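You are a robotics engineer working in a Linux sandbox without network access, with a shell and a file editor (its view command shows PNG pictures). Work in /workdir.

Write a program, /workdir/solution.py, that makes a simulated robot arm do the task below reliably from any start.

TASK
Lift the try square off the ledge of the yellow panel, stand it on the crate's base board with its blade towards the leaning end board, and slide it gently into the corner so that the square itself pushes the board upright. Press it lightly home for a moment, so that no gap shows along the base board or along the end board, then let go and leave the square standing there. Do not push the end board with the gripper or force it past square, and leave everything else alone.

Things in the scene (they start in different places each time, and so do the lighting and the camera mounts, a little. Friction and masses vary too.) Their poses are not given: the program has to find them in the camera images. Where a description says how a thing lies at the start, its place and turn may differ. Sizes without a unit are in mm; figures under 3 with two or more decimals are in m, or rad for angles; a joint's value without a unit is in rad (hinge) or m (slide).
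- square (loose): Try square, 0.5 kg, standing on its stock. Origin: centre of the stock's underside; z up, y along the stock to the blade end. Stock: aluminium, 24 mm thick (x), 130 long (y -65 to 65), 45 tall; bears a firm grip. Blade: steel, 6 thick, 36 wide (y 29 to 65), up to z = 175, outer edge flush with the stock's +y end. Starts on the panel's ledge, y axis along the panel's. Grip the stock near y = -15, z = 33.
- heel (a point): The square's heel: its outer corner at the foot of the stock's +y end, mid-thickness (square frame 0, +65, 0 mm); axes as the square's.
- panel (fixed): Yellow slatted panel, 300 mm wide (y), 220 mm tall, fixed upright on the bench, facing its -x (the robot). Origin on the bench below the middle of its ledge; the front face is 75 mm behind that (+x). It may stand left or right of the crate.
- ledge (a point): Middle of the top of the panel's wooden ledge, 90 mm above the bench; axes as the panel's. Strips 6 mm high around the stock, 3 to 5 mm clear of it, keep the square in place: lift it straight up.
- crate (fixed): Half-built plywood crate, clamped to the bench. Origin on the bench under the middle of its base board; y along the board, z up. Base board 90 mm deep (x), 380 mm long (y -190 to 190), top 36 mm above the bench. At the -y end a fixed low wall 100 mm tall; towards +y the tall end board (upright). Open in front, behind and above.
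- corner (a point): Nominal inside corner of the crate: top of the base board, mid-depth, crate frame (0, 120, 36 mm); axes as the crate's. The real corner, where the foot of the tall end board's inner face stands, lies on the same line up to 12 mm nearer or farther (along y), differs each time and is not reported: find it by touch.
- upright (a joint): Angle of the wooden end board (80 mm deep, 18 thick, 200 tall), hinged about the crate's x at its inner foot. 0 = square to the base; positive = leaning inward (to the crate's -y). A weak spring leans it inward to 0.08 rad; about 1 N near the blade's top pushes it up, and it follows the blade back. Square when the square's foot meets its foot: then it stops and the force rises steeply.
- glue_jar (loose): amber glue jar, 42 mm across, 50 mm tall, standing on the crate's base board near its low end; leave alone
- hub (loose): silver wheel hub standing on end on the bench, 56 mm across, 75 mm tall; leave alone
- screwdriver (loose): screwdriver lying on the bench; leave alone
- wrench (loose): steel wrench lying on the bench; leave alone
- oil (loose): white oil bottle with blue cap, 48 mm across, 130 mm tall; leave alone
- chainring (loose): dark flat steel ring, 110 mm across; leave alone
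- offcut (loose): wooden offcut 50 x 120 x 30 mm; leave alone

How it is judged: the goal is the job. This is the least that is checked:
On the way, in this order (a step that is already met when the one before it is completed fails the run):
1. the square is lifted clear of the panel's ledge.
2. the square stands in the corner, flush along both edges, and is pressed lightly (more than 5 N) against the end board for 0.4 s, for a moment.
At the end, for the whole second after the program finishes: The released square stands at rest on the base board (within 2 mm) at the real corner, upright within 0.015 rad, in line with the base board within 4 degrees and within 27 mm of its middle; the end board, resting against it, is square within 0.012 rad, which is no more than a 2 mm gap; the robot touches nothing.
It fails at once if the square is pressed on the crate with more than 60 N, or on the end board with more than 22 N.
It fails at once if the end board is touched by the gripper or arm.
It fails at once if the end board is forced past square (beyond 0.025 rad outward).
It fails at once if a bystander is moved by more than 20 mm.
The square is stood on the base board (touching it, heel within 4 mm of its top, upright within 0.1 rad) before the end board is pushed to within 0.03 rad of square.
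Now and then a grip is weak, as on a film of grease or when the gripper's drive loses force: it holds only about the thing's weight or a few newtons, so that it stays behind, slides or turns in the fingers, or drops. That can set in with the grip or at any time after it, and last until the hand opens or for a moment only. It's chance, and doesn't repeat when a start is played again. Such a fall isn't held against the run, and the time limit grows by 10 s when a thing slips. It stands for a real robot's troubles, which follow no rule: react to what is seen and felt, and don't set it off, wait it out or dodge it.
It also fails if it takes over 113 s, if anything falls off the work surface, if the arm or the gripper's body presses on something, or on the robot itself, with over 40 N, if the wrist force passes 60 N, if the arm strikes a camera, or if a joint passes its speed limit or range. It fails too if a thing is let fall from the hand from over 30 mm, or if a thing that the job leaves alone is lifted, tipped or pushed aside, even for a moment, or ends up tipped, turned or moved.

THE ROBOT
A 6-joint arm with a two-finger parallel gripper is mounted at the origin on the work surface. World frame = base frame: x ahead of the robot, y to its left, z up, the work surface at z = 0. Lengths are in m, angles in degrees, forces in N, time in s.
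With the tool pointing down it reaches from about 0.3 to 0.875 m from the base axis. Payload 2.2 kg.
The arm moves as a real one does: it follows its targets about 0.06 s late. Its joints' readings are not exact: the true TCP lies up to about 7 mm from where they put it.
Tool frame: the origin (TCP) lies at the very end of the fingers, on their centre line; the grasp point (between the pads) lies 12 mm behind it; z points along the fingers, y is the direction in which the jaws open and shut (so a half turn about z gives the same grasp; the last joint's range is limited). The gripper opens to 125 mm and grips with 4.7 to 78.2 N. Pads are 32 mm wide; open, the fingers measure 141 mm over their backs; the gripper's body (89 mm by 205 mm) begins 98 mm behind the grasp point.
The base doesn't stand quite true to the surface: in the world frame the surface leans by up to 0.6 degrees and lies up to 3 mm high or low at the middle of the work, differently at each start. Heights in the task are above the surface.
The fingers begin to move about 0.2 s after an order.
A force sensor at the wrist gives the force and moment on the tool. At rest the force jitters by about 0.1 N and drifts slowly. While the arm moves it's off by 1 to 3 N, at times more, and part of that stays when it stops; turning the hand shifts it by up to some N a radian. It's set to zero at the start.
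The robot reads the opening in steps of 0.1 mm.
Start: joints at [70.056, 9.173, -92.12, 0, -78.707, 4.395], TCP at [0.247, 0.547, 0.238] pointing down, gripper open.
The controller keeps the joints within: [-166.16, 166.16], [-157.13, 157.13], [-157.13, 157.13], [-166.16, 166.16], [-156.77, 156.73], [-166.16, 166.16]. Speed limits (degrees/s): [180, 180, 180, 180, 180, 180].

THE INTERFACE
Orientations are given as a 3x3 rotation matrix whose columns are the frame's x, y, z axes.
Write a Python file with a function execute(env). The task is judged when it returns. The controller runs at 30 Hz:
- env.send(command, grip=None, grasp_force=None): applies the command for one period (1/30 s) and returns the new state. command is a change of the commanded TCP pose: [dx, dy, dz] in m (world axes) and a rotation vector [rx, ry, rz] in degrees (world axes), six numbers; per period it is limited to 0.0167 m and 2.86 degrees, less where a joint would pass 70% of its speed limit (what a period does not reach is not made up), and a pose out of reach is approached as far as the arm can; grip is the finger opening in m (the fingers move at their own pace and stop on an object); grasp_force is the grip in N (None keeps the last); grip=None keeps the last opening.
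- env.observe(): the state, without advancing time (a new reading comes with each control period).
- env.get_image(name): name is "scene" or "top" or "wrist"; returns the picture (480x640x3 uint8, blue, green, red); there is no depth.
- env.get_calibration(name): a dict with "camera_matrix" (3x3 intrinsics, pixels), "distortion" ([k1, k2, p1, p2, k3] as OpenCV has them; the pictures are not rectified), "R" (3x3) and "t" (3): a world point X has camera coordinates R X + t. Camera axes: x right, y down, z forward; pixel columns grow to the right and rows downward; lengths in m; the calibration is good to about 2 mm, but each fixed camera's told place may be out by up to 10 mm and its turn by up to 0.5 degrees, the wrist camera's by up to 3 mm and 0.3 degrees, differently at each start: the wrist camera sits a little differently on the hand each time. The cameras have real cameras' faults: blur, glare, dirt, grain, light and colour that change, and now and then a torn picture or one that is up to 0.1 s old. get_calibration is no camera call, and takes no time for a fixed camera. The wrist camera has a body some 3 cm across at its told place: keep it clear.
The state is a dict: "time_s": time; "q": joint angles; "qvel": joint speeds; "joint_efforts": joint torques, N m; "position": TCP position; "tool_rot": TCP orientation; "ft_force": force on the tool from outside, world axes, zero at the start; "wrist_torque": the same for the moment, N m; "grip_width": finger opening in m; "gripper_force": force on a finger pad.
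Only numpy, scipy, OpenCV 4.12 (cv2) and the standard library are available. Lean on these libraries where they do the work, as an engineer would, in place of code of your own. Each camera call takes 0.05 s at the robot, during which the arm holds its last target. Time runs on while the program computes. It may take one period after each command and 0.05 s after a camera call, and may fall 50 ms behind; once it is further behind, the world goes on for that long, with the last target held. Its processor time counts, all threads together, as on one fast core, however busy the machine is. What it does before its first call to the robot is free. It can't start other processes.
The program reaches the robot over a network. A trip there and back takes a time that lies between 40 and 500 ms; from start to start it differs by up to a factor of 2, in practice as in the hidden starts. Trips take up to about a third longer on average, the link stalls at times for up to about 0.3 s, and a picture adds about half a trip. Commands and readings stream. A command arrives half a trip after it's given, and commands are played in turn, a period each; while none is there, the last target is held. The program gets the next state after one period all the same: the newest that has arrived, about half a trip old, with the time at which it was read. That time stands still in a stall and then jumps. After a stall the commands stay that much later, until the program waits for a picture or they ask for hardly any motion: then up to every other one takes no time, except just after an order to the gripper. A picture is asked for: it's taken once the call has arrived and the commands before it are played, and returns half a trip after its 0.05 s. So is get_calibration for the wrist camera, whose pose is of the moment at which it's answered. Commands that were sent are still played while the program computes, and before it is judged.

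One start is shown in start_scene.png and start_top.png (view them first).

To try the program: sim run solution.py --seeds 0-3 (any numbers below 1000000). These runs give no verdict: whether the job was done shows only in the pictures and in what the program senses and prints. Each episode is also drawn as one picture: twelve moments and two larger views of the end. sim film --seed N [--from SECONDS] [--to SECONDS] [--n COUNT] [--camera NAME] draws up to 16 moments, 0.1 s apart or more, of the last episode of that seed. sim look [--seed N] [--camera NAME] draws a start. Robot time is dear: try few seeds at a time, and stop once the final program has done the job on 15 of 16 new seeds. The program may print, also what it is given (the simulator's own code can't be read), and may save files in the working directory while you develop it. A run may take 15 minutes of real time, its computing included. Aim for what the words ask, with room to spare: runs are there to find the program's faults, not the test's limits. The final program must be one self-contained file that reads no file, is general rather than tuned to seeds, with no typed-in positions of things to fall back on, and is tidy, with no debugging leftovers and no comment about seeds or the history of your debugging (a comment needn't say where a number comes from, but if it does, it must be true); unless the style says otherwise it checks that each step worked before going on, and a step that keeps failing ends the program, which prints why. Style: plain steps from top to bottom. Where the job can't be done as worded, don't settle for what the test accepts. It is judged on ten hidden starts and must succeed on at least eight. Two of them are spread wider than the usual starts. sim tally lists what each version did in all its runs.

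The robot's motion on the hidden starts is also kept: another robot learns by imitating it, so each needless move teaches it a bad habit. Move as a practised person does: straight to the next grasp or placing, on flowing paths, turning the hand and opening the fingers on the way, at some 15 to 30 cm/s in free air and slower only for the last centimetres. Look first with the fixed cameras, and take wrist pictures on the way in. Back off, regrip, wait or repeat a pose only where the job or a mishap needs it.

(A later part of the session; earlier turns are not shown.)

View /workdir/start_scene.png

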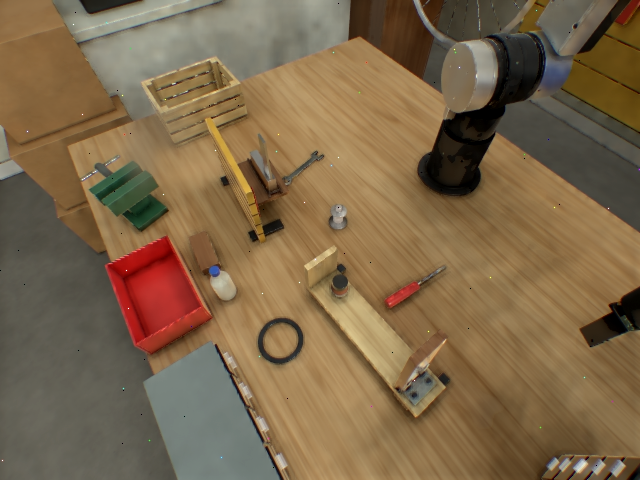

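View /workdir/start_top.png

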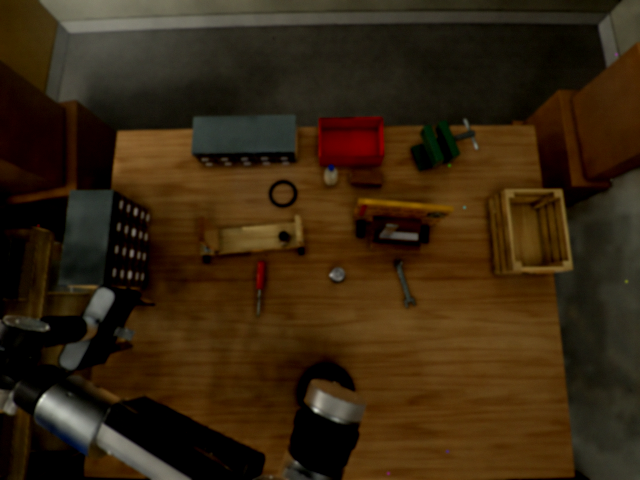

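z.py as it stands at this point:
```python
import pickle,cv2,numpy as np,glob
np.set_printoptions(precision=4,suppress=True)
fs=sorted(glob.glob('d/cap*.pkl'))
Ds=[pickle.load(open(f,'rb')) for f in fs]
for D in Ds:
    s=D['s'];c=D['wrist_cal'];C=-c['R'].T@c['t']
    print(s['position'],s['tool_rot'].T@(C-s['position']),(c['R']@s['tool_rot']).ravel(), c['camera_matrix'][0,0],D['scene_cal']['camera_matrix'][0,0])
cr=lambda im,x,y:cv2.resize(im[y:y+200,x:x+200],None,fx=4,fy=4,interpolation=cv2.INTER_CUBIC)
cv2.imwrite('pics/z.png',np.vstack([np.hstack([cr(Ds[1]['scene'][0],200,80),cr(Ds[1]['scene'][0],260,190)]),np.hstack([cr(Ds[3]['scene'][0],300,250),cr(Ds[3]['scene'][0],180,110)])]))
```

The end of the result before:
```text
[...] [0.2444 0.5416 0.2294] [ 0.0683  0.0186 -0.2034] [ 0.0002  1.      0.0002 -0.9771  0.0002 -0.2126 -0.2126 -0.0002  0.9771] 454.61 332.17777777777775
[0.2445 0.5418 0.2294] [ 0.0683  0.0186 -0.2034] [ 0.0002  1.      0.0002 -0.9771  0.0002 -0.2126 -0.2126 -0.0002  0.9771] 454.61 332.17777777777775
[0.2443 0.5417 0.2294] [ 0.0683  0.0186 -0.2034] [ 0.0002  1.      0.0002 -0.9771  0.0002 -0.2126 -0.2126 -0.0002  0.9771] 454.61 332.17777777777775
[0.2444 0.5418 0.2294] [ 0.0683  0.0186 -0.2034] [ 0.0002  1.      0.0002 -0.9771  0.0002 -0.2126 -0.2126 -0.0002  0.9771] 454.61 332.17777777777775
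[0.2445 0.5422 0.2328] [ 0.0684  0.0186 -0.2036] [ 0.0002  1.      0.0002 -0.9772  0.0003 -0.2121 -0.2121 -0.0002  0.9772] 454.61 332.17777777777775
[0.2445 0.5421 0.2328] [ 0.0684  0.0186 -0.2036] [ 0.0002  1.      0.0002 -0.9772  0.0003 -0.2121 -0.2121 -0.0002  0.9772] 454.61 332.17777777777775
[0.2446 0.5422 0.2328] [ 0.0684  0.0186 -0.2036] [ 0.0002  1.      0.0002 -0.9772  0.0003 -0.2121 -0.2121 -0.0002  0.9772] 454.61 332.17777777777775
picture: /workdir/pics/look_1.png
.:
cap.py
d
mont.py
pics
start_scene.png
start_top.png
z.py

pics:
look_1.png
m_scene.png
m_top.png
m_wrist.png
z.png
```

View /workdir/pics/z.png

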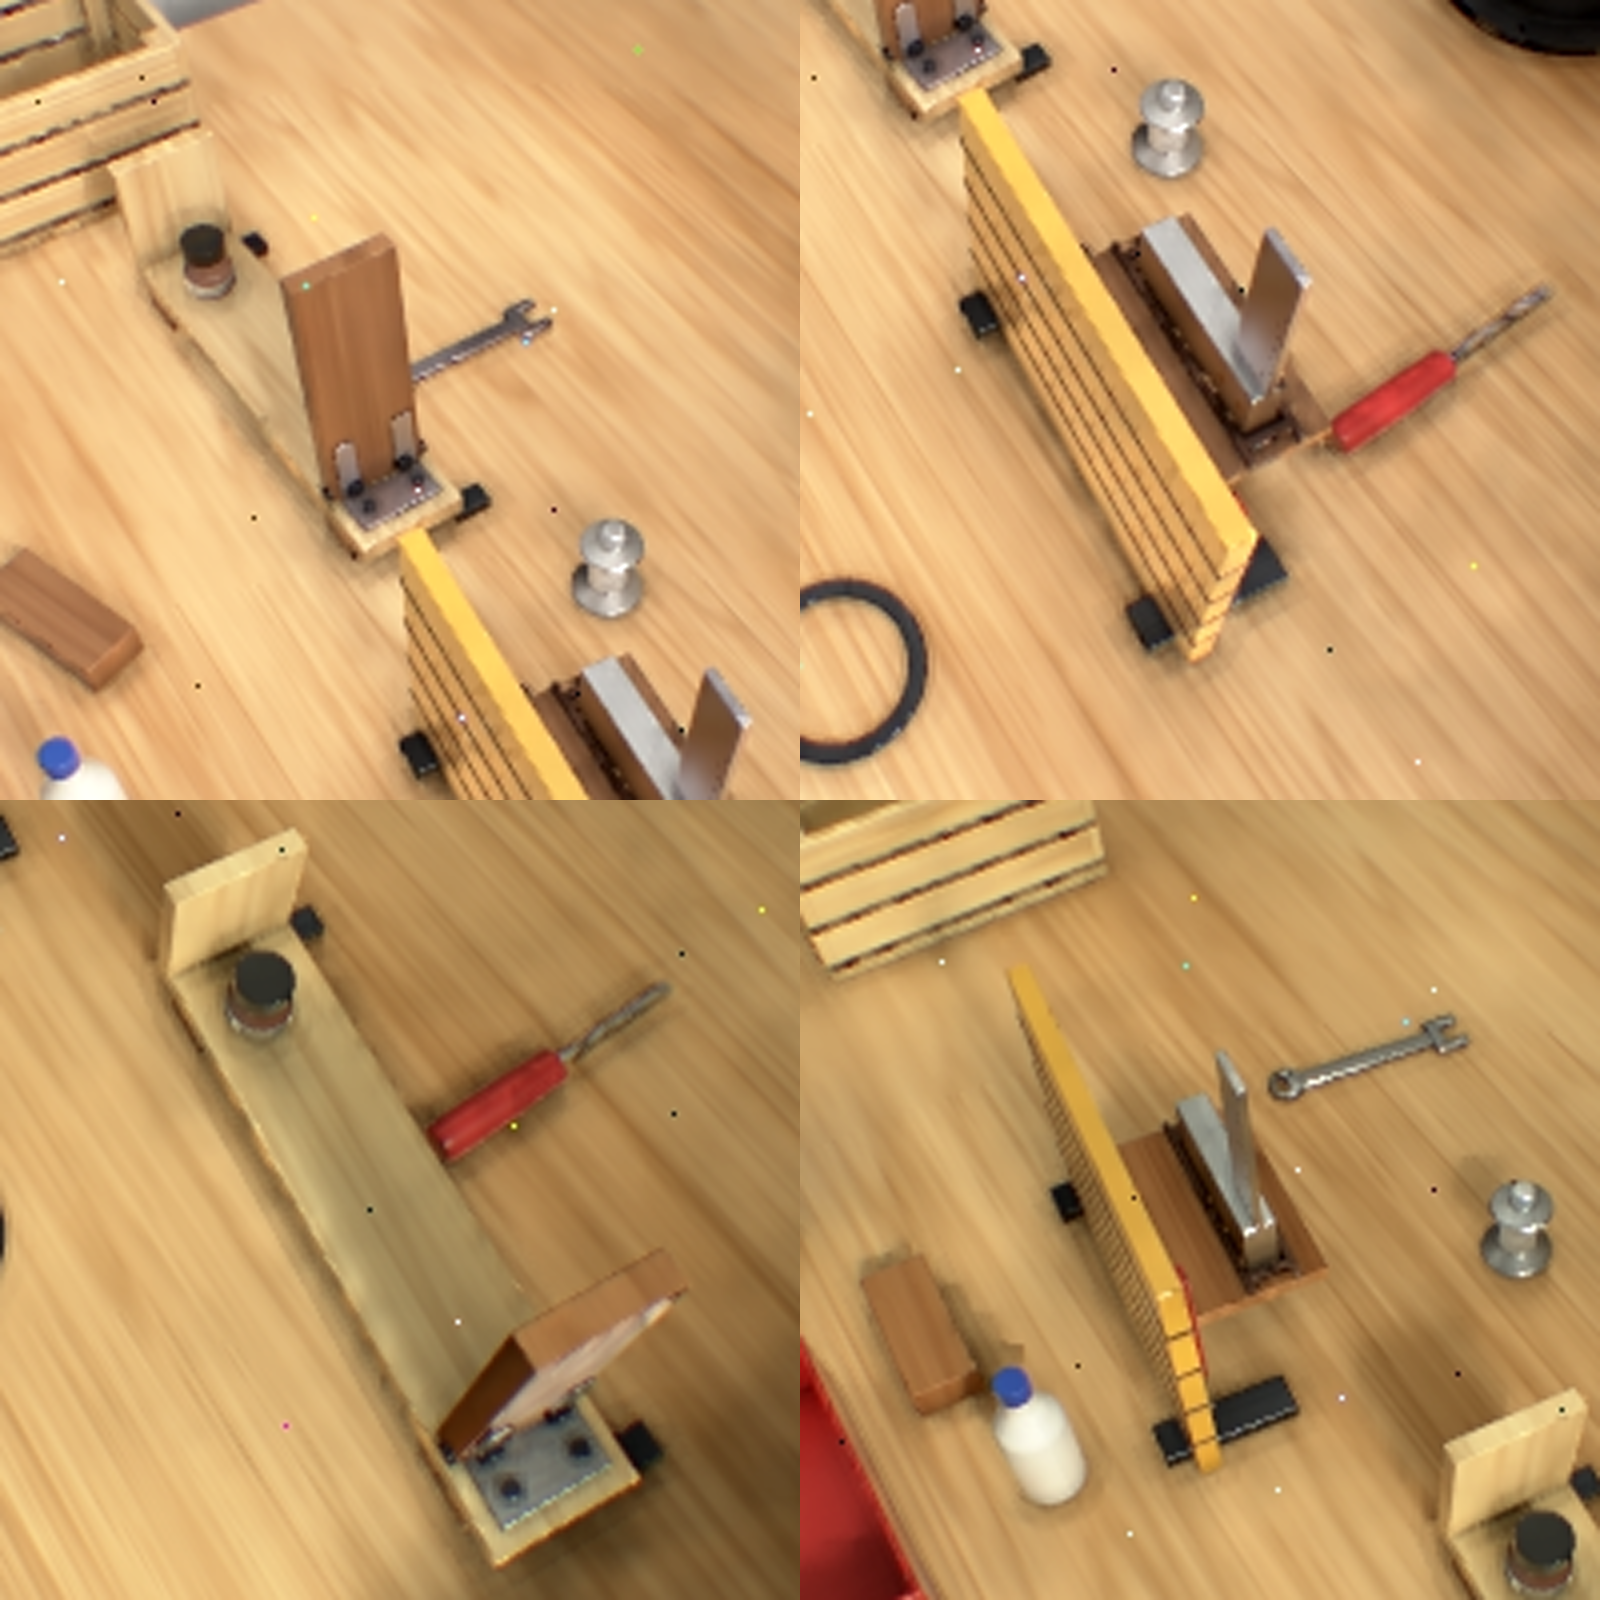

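```bash
cd /workdir; cat > fly.py <<'E'
import numpy as np, cv2, pickle, os
from scipy.spatial.transform import Rotation as Ro
def down(yaw):
    c,s=np.cos(np.radians(yaw)),np.sin(np.radians(yaw))
    return np.array([[c,s,0],[s,-c,0],[0,0,-1.]])
def execute(env):
    s=env.observe(); p=s['position'].copy(); R=s['tool_rot'].copy()
    out=[];log=[]
    for n in('scene','top'): out.append((n,env.get_image(n),env.get_calibration(n),s))
    for tp,tR in [((.42,.35,.30),down(90)),((.42,.2,.30),down(90)),((.5,.1,.30),down(90)),((.45,-.05,.30),down(90)),((.45,-.15,.30),down(90)),((.54,-.2,.28),down(90)),((.54,-.28,.28),down(90)),((.42,-.15,.28),down(0)),((.36,.2,.28),down(0))]:
        d=np.array(tp)-p; r=Ro.from_matrix(tR@R.T).as_rotvec(degrees=True)
        N=int(max(np.linalg.norm(d)/.006,np.linalg.norm(r)/1.5))+8
        u=np.linspace(0,1,N+1);u=u*u*(3-2*u)
        for k in np.diff(u): log.append(env.send(np.r_[d*k,r*k]))
        for k in range(8): log.append(env.send(np.zeros(6)))
        p=np.array(tp);R=tR
        im=env.get_image('wrist');c=env.get_calibration('wrist');s=env.observe()
        out.append(('wrist',im,c,s)); print(s['time_s'],(s['position']-p).round(4),Ro.from_matrix(s['tool_rot']@R.T).as_rotvec(degrees=True).round(2),s['ft_force'].round(2),s['q'].round(1))
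    pickle.dump((out,log),open('d/fly.pkl','wb'))
    cv2.imwrite('pics/z.png',np.vstack([np.hstack([o[1] for o in out[i:i+3]]) for i in (2,5,8)]))
E
sim run fly.py --seeds 3; ls pics
```

View /workdir/pics/z.png

```text
seed 3: ran (21.41 s, 0.13 s of it while the program computed)
  peaks (forces smoothed over 0.04 s; joint_speed as a share of its limit): {'wrist_N': 6.68, 'joint_speed': 0.37}
  printed:
    3.1 [0.0029 0.0049 0.0094] [ 0.96 -0.07  0.01] [-0.24 -0.28 -0.71] [ 44.3   0.4 -93.9   0.6 -85.  -45.7]
    4.9833 [0.0026 0.0052 0.0089] [ 0.96 -0.03  0.03] [-0.26 -0.   -0.65] [  30.8  -11.3 -104.7    0.8  -86.   -59.2]
    6.85 [0.0028 0.0052 0.0092] [ 0.95 -0.05  0.03] [-0.21 -0.12 -0.65] [ 16.3  -4.7 -98.8   0.9 -85.6 -73.8]
    8.825 [0.0027 0.0051 0.0092] [ 0.94 -0.07  0.03] [-0.29 -0.09 -0.79] [  -0.7  -13.  -106.1    0.9  -86.8  -90.8]
    10.4667 [0.0026 0.0052 0.0089] [ 0.96 -0.03  0.03] [-0.2  -0.19 -0.76] [ -13.    -9.7 -103.4    0.9  -86.5 -103.1]
    12.125 [0.0029 0.0051 0.0096] [ 0.9  -0.08  0.05] [-0.16 -0.06 -0.72] [ -15.8    5.   -91.1    0.9  -84.  -105.9]
    13.6833 [0.0029 0.0051 0.0094] [ 0.94 -0.07  0.04] [ 0.   -0.12 -0.69] [ -23.1    9.7  -86.1    0.9  -84.6 -113.2]
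    16.7833 [0.0029 0.005  0.0093] [-0.06 -0.97  0.01] [ 0.12 -0.49 -0.71] [ -13.2  -14.9 -109.9    0.2  -84.1  -13.2]
    19.8583 [0.0027 0.0051 0.0092] [-0.07 -0.96  0.05] [ 0.16 -0.56 -0.57] [  36.4  -19.4 -113.5   -0.6  -85.2   36.4]
seed 3 drawn, picture: /workdir/pics/film_13_3.png
1 run
film_13_3.png
look_1.png
m_scene.png
m_top.png
m_wrist.png
z.png
```

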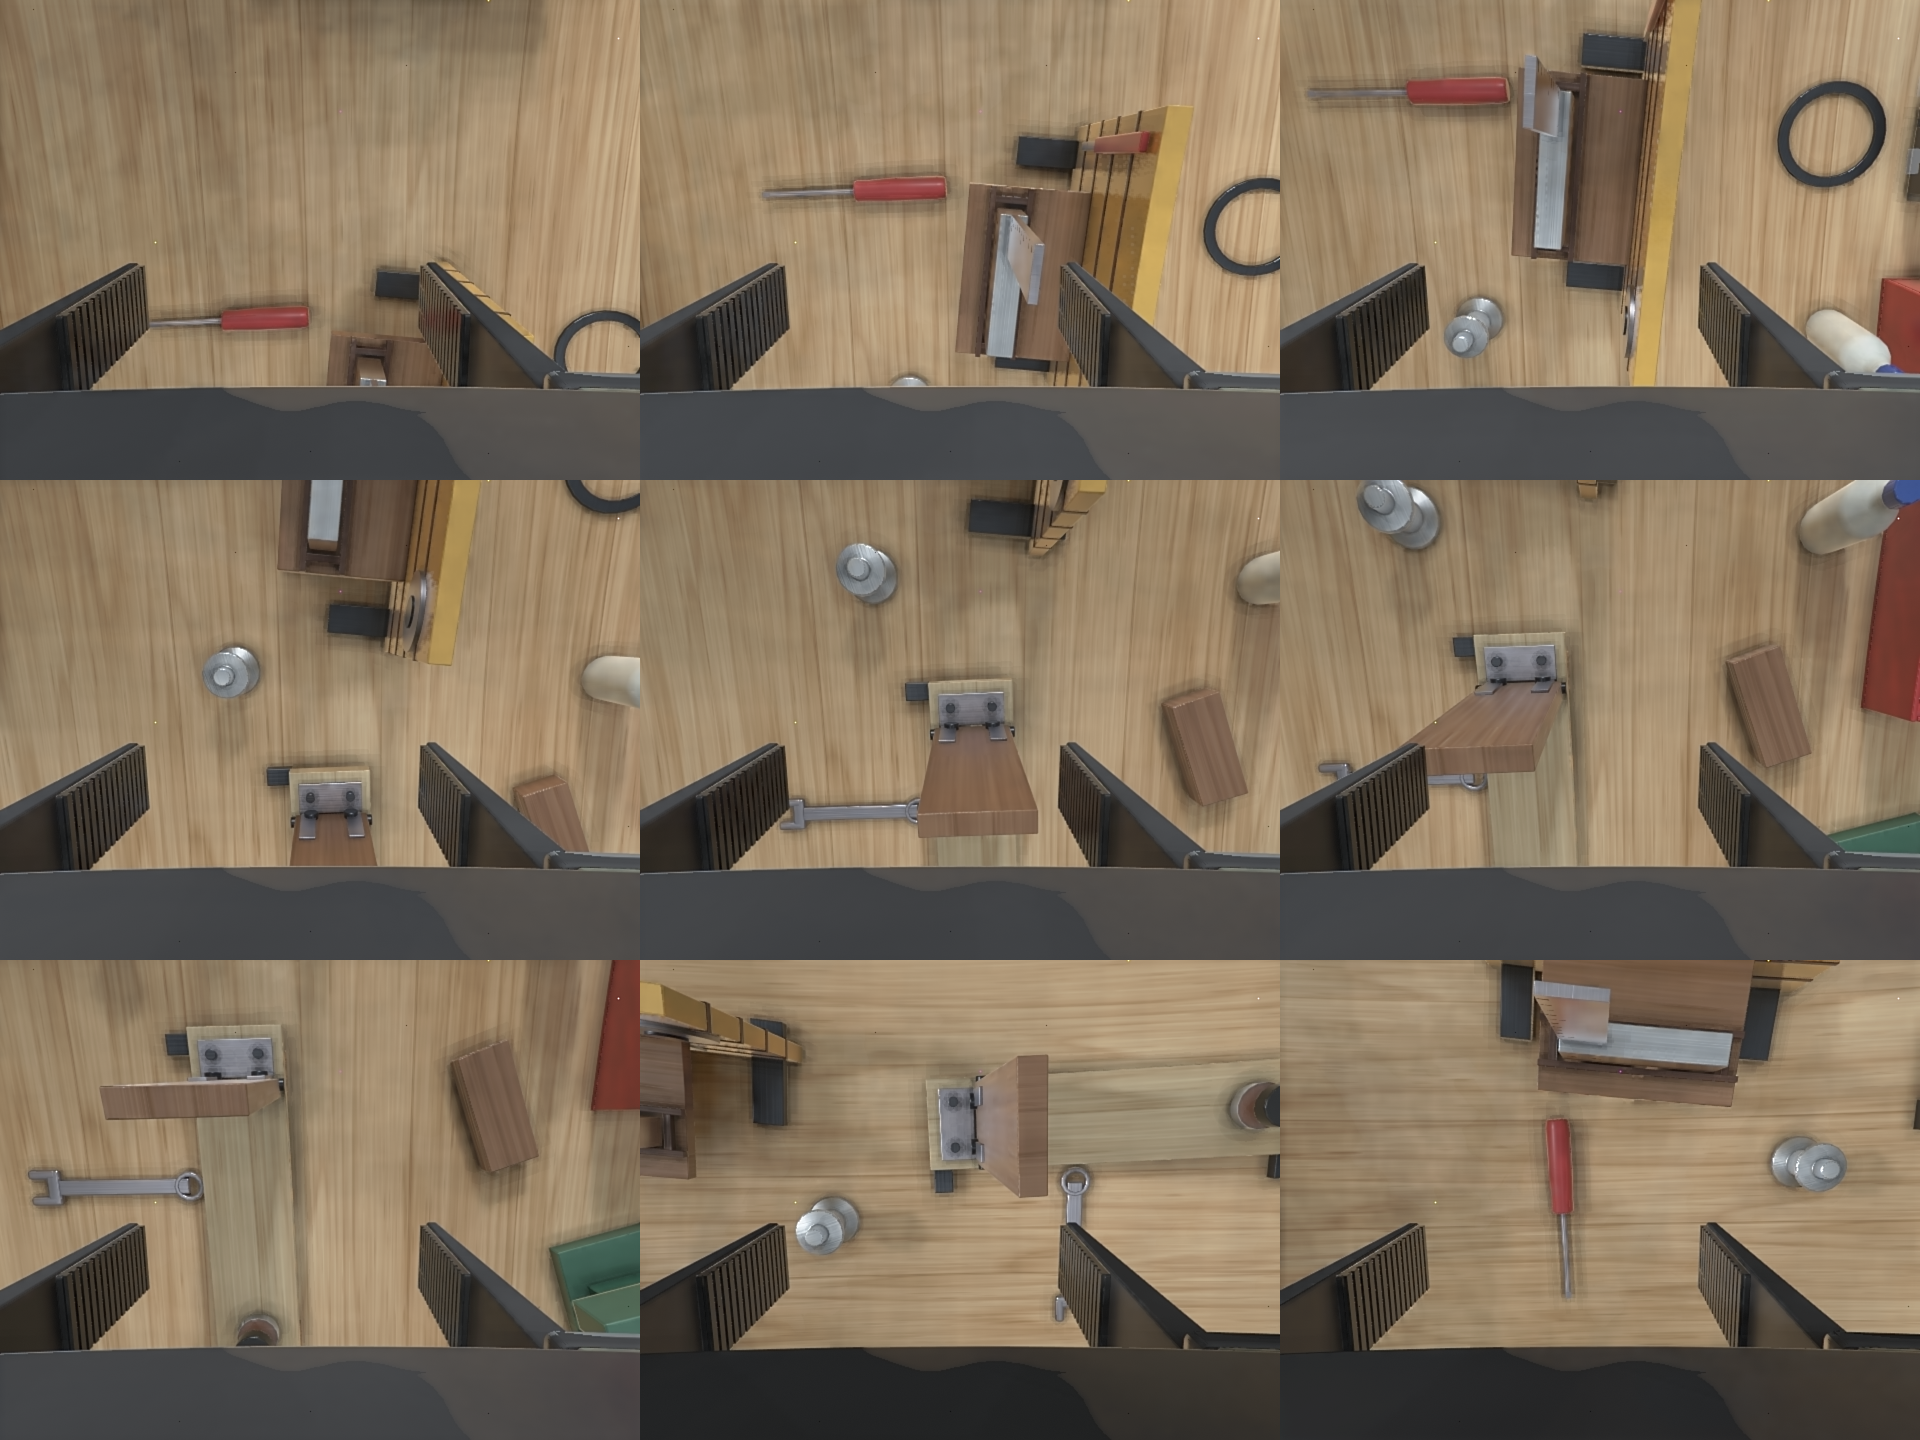

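```bash
cd /workdir; cat > z.py <<'E'
import pickle,cv2,numpy as np,glob
np.set_printoptions(precision=4,suppress=True,linewidth=200)
out,log=pickle.load(open('d/fly.pkl','rb'))
print(out[0][3]['position'],out[0][3]['time_s'])
for s in log[:130:2]: print(round(s['time_s'],3),s['position'],s['ft_force'].round(2),s['wrist_torque'].round(3),s['tool_rot'][:,2])
for f in sorted(glob.glob('d/cap*')):
    s=pickle.load(open(f,'rb'))['s'];print(s['time_s'],s['q'])
E
python3 z.py
```

View /workdir/pics/film_13_3.png

```text
[0.2445 0.5416 0.2294] 0.0
0.575 [0.2445 0.5415 0.2293] [-0.03 -0.24 -0.15] [-0.012 -0.014 -0.003] [-0.0077 -0.0147 -0.9999]
0.642 [0.2444 0.5413 0.229 ] [ 0.01 -0.32 -0.75] [-0.023  0.006  0.007] [-0.0079 -0.0152 -0.9999]
0.717 [0.2445 0.5415 0.2292] [-0.01 -0.17 -0.55] [-0.015 -0.007  0.004] [-0.0078 -0.0149 -0.9999]
0.792 [0.2445 0.5414 0.2292] [-0.11 -0.23 -0.7 ] [-0.009  0.002 -0.   ] [-0.0078 -0.0149 -0.9999]
0.825 [0.2444 0.5414 0.2291] [ 0.04 -0.22 -0.87] [-0.026 -0.005 -0.014] [-0.0079 -0.0151 -0.9999]
0.892 [0.2447 0.5412 0.2295] [-0.88  0.64 -1.82] [ 0.035  0.075 -0.012] [-0.008  -0.0142 -0.9999]
0.975 [0.2478 0.5406 0.233 ] [-0.44  1.08 -1.43] [ 0.066  0.043 -0.011] [-0.0056 -0.0089 -0.9999]
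1.067 [0.2545 0.5368 0.2391] [-0.22  0.84 -0.73] [ 0.028  0.014 -0.01 ] [-0.0023 -0.0025 -1.    ]
1.125 [0.2597 0.5324 0.2425] [-0.12  0.39 -0.59] [0.025 0.029 0.013] [-0.0009  0.     -1.    ]
1.2 [0.2667 0.5247 0.2454] [ 0.12 -0.82 -0.77] [-0.117  0.002 -0.002] [-0.0006  0.0004 -1.    ]
1.258 [0.2721 0.5187 0.2475] [-0.85  0.47 -0.97] [ 0.077  0.092 -0.005] [-0.0007  0.0013 -1.    ]
1.325 [0.2799 0.5099 0.2506] [-0.28 -0.12 -0.52] [-0.022  0.025 -0.   ] [-0.0004  0.0013 -1.    ]
1.392 [0.2886 0.5007 0.2542] [-0.76  0.03 -0.11] [-0.03   0.031 -0.007] [ 0.0001  0.0024 -1.    ]
1.458 [0.2978 0.4908 0.258 ] [ 0.56  0.06 -0.59] [-0.023  0.044 -0.008] [ 0.0006  0.0033 -1.    ]
1.508 [0.3051 0.4829 0.261 ] [-0.55 -0.44 -1.39] [-0.037  0.027 -0.007] [ 0.0011  0.0039 -1.    ]
1.6 [0.3188 0.4681 0.2666] [-0.51 -0.56  0.45] [-0.048  0.03   0.004] [ 0.0018  0.0051 -1.    ]
1.658 [0.3276 0.4584 0.2702] [-0.45  0.28 -0.3 ] [-0.061  0.034  0.003] [ 0.002  0.006 -1.   ]
1.725 [0.3378 0.4474 0.2743] [ 0.91 -0.42  0.2 ] [-0.043  0.028  0.003] [ 0.002  0.007 -1.   ]
1.792 [0.3479 0.4363 0.2784] [ 0.44 -0.82 -0.36] [-0.07   0.017  0.013] [ 0.0022  0.008  -1.    ]
1.842 [0.3554 0.4281 0.2815] [ 0.15 -1.53 -0.35] [-0.064  0.022 -0.001] [ 0.0022  0.0087 -1.    ]
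1.925 [0.3673 0.4143 0.2858] [ 0.44 -0.75 -0.73] [-0.06  -0.004  0.015] [ 0.0017  0.0089 -1.    ]
1.992 [0.376  0.4035 0.2885] [-0.1   0.01 -0.91] [-0.095  0.016  0.003] [ 0.0002  0.0082 -1.    ]
2.058 [0.3848 0.3938 0.2919] [-0.82 -0.26 -0.38] [-0.081 -0.008 -0.005] [ 0.      0.0089 -1.    ]
2.125 [0.3931 0.385  0.2953] [-0.03 -0.5   0.02] [-0.086 -0.028  0.001] [ 0.0003  0.0099 -1.    ]
2.183 [0.3996 0.3778 0.298 ] [ 0.05 -0.46 -0.78] [-0.08  -0.012 -0.011] [ 0.0003  0.0106 -0.9999]
2.25 [0.4063 0.3705 0.3006] [ 0.56 -0.58 -0.26] [-0.115 -0.019  0.031] [ 0.0002  0.0111 -0.9999]
2.317 [0.4108 0.3659 0.3024] [ 0.44 -0.15 -0.59] [-0.034 -0.003 -0.008] [ 0.0005  0.0117 -0.9999]
2.383 [0.4141 0.3617 0.3038] [-1.19  0.7  -0.35] [-0.008  0.091  0.012] [-0.0014  0.0126 -0.9999]
2.425 [0.4174 0.3583 0.3049] [ 1.21 -1.82  0.02] [-0.206 -0.122 -0.007] [-0.0006  0.0121 -0.9999]
2.492 [0.4204 0.3553 0.3065] [-0.33 -0.73 -0.93] [-0.092  0.009 -0.005] [-0.0003  0.013  -0.9999]
3.133 [0.4229 0.355  0.3094] [-0.17 -0.27 -0.67] [-0.082  0.009 -0.002] [ 0.0013  0.0168 -0.9999]
3.183 [0.4229 0.355  0.3093] [ 0.06 -0.22 -0.64] [-0.06   0.011  0.016] [ 0.0013  0.0168 -0.9999]
3.25 [0.4228 0.3551 0.3092] [-0.01 -0.21 -0.81] [-0.073  0.023  0.009] [ 0.0011  0.0166 -0.9999]
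3.308 [0.4228 0.3551 0.3091] [-0.08 -0.22 -0.61] [-0.061  0.004  0.004] [ 0.001   0.0165 -0.9999]
3.367 [0.4228 0.3551 0.3091] [-0.15 -0.33 -0.77] [-0.067  0.017  0.012] [ 0.001   0.0165 -0.9999]
3.475 [0.4227 0.3531 0.3095] [ 0.24  2.06 -0.32] [ 0.132 -0.017  0.008] [ 0.0018  0.0178 -0.9998]
3.542 [0.4226 0.3479 0.3094] [-0.    2.04 -0.35] [ 0.097 -0.024 -0.013] [ 0.0014  0.0173 -0.9998]
3.6 [0.4222 0.3406 0.3091] [-1.23  0.83 -0.59] [0.008 0.087 0.009] [ 0.0006  0.0166 -0.9999]
3.658 [0.4225 0.3311 0.3092] [ 0.35  0.4  -0.51] [-0.007 -0.006  0.003] [ 0.0011  0.0164 -0.9999]
3.725 [0.4226 0.319  0.3094] [-0.02  0.73 -0.21] [-0.012  0.048  0.004] [ 0.0014  0.0165 -0.9999]
3.792 [0.4227 0.3056 0.3097] [ 0.34  0.84 -0.55] [-0.026  0.02   0.011] [ 0.0018  0.0167 -0.9999]
3.875 [0.4228 0.2881 0.3098] [-0.3   0.34 -0.74] [-0.04   0.017 -0.   ] [ 0.002   0.0168 -0.9999]
3.933 [0.4228 0.2756 0.3099] [ 0.17  0.41 -0.  ] [-0.079  0.009  0.002] [ 0.0022  0.0168 -0.9999]
4.0 [0.4228 0.2615 0.31  ] [ 0.12 -0.85 -0.14] [-0.077  0.026 -0.018] [ 0.0024  0.0169 -0.9999]
4.067 [0.4229 0.248  0.3101] [ 0.24 -0.83 -0.46] [-0.088  0.017 -0.006] [ 0.0027  0.0169 -0.9999]
4.133 [0.4229 0.2355 0.3102] [ 0.33 -0.55 -1.02] [-0.097  0.031  0.002] [ 0.0029  0.0169 -0.9999]
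4.208 [0.4229 0.2232 0.3103] [ 0.8  -0.66 -0.53] [-0.135  0.034  0.004] [ 0.003   0.0168 -0.9999]
4.275 [0.423  0.2145 0.3102] [ 0.45 -0.87 -0.45] [-0.154  0.034 -0.003] [ 0.0029  0.0168 -0.9999]
4.325 [0.423  0.2096 0.31  ] [ 0.11 -1.25 -1.02] [-0.161  0.029  0.005] [ 0.0026  0.0167 -0.9999]
4.4 [0.423  0.205  0.3097] [-0.02 -1.26 -0.44] [-0.148  0.028  0.004] [ 0.0021  0.0164 -0.9999]
5.017 [0.4225 0.2052 0.3089] [-0.23 -0.05 -0.6 ] [-0.067  0.012  0.016] [ 0.0004  0.0167 -0.9999]
5.133 [0.4225 0.2052 0.3089] [-0.12 -0.13 -0.57] [-0.06   0.014  0.003] [ 0.0004  0.0167 -0.9999]
5.183 [0.4225 0.2052 0.3089] [-0.18 -0.03 -0.63] [-0.054  0.023 -0.003] [ 0.0004  0.0167 -0.9999]
5.275 [0.4225 0.2052 0.3089] [-0.13 -0.   -0.57] [-0.069  0.02   0.029] [ 0.0004  0.0167 -0.9999]
5.342 [0.4225 0.2052 0.3088] [-0.58  0.37 -0.38] [-0.024  0.06  -0.007] [ 0.0002  0.0167 -0.9999]
5.408 [0.4237 0.2034 0.3085] [-1.32  1.18 -0.54] [0.053 0.145 0.009] [-0.0007  0.0166 -0.9999]
5.467 [0.427  0.1991 0.3084] [-0.87  0.89 -1.05] [0.013 0.076 0.011] [-0.0008  0.0161 -0.9999]
5.492 [0.4289 0.1968 0.3085] [-0.09 -0.04 -0.94] [-0.045  0.035 -0.005] [-0.0008  0.0158 -0.9999]
5.617 [0.4374 0.1861 0.3089] [-0.61  1.86 -0.51] [0.112 0.064 0.002] [-0.0006  0.0157 -0.9999]
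5.658 [0.4423 0.1797 0.3091] [ 0.12 -1.08  0.17] [-0.155 -0.024  0.   ] [-0.0002  0.0147 -0.9999]
5.733 [0.4507 0.169  0.3089] [-0.91  0.83 -0.05] [ 0.026  0.058 -0.01 ] [-0.0009  0.0149 -0.9999]
5.8 [0.4592 0.1582 0.3088] [-0.32 -0.29 -0.91] [-0.069  0.003 -0.007] [-0.0009  0.0144 -0.9999]
5.867 [0.4675 0.1477 0.3087] [-0.25  0.64 -0.56] [-0.042  0.032 -0.001] [-0.0011  0.0142 -0.9999]
5.933 [0.4756 0.1373 0.3086] [ 0.03  0.35 -0.26] [-0.078  0.001 -0.018] [-0.0012  0.014  -0.9999]
6.017 [0.4851 0.1254 0.3084] [-0.04 -0.8  -1.02] [-0.088 -0.001  0.008] [-0.0014  0.0137 -0.9999]
0.0 [ 70.0584   9.1747 -92.7112   0.1415 -78.6932   4.3944]
0.0 [ 70.0538   9.5278 -92.69     0.1316 -78.7118   4.3944]
0.0 [ 70.0617   9.1747 -92.713    0.1439 -78.6976   4.3946]
0.0 [ 70.058    9.5412 -92.1249   0.1413 -78.7281   4.3946]
0.0 [ 70.064    9.1742 -92.1253   0.1473 -78.7103   4.3946]
0.0 [ 70.0607   9.5285 -92.6897   0.1367 -78.7114   4.3944]
0.0 [ 70.0575   9.5291 -92.6894   0.1339 -78.6904   4.3944]
0.0 [ 70.0647   9.5248 -92.6916   0.1399 -78.7132   4.3946]
0.0 [ 70.0622   9.5244 -92.6919   0.1377 -78.6918   4.3946]
0.0 [ 70.0622   9.1746 -92.7134   0.143  -78.6988   4.3946]
0.0 [ 70.0627   9.1748 -92.7121   0.1438 -78.7142   4.3945]
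0.0 [ 70.0554   9.1747 -92.7127   0.1367 -78.6968   4.3946]
```

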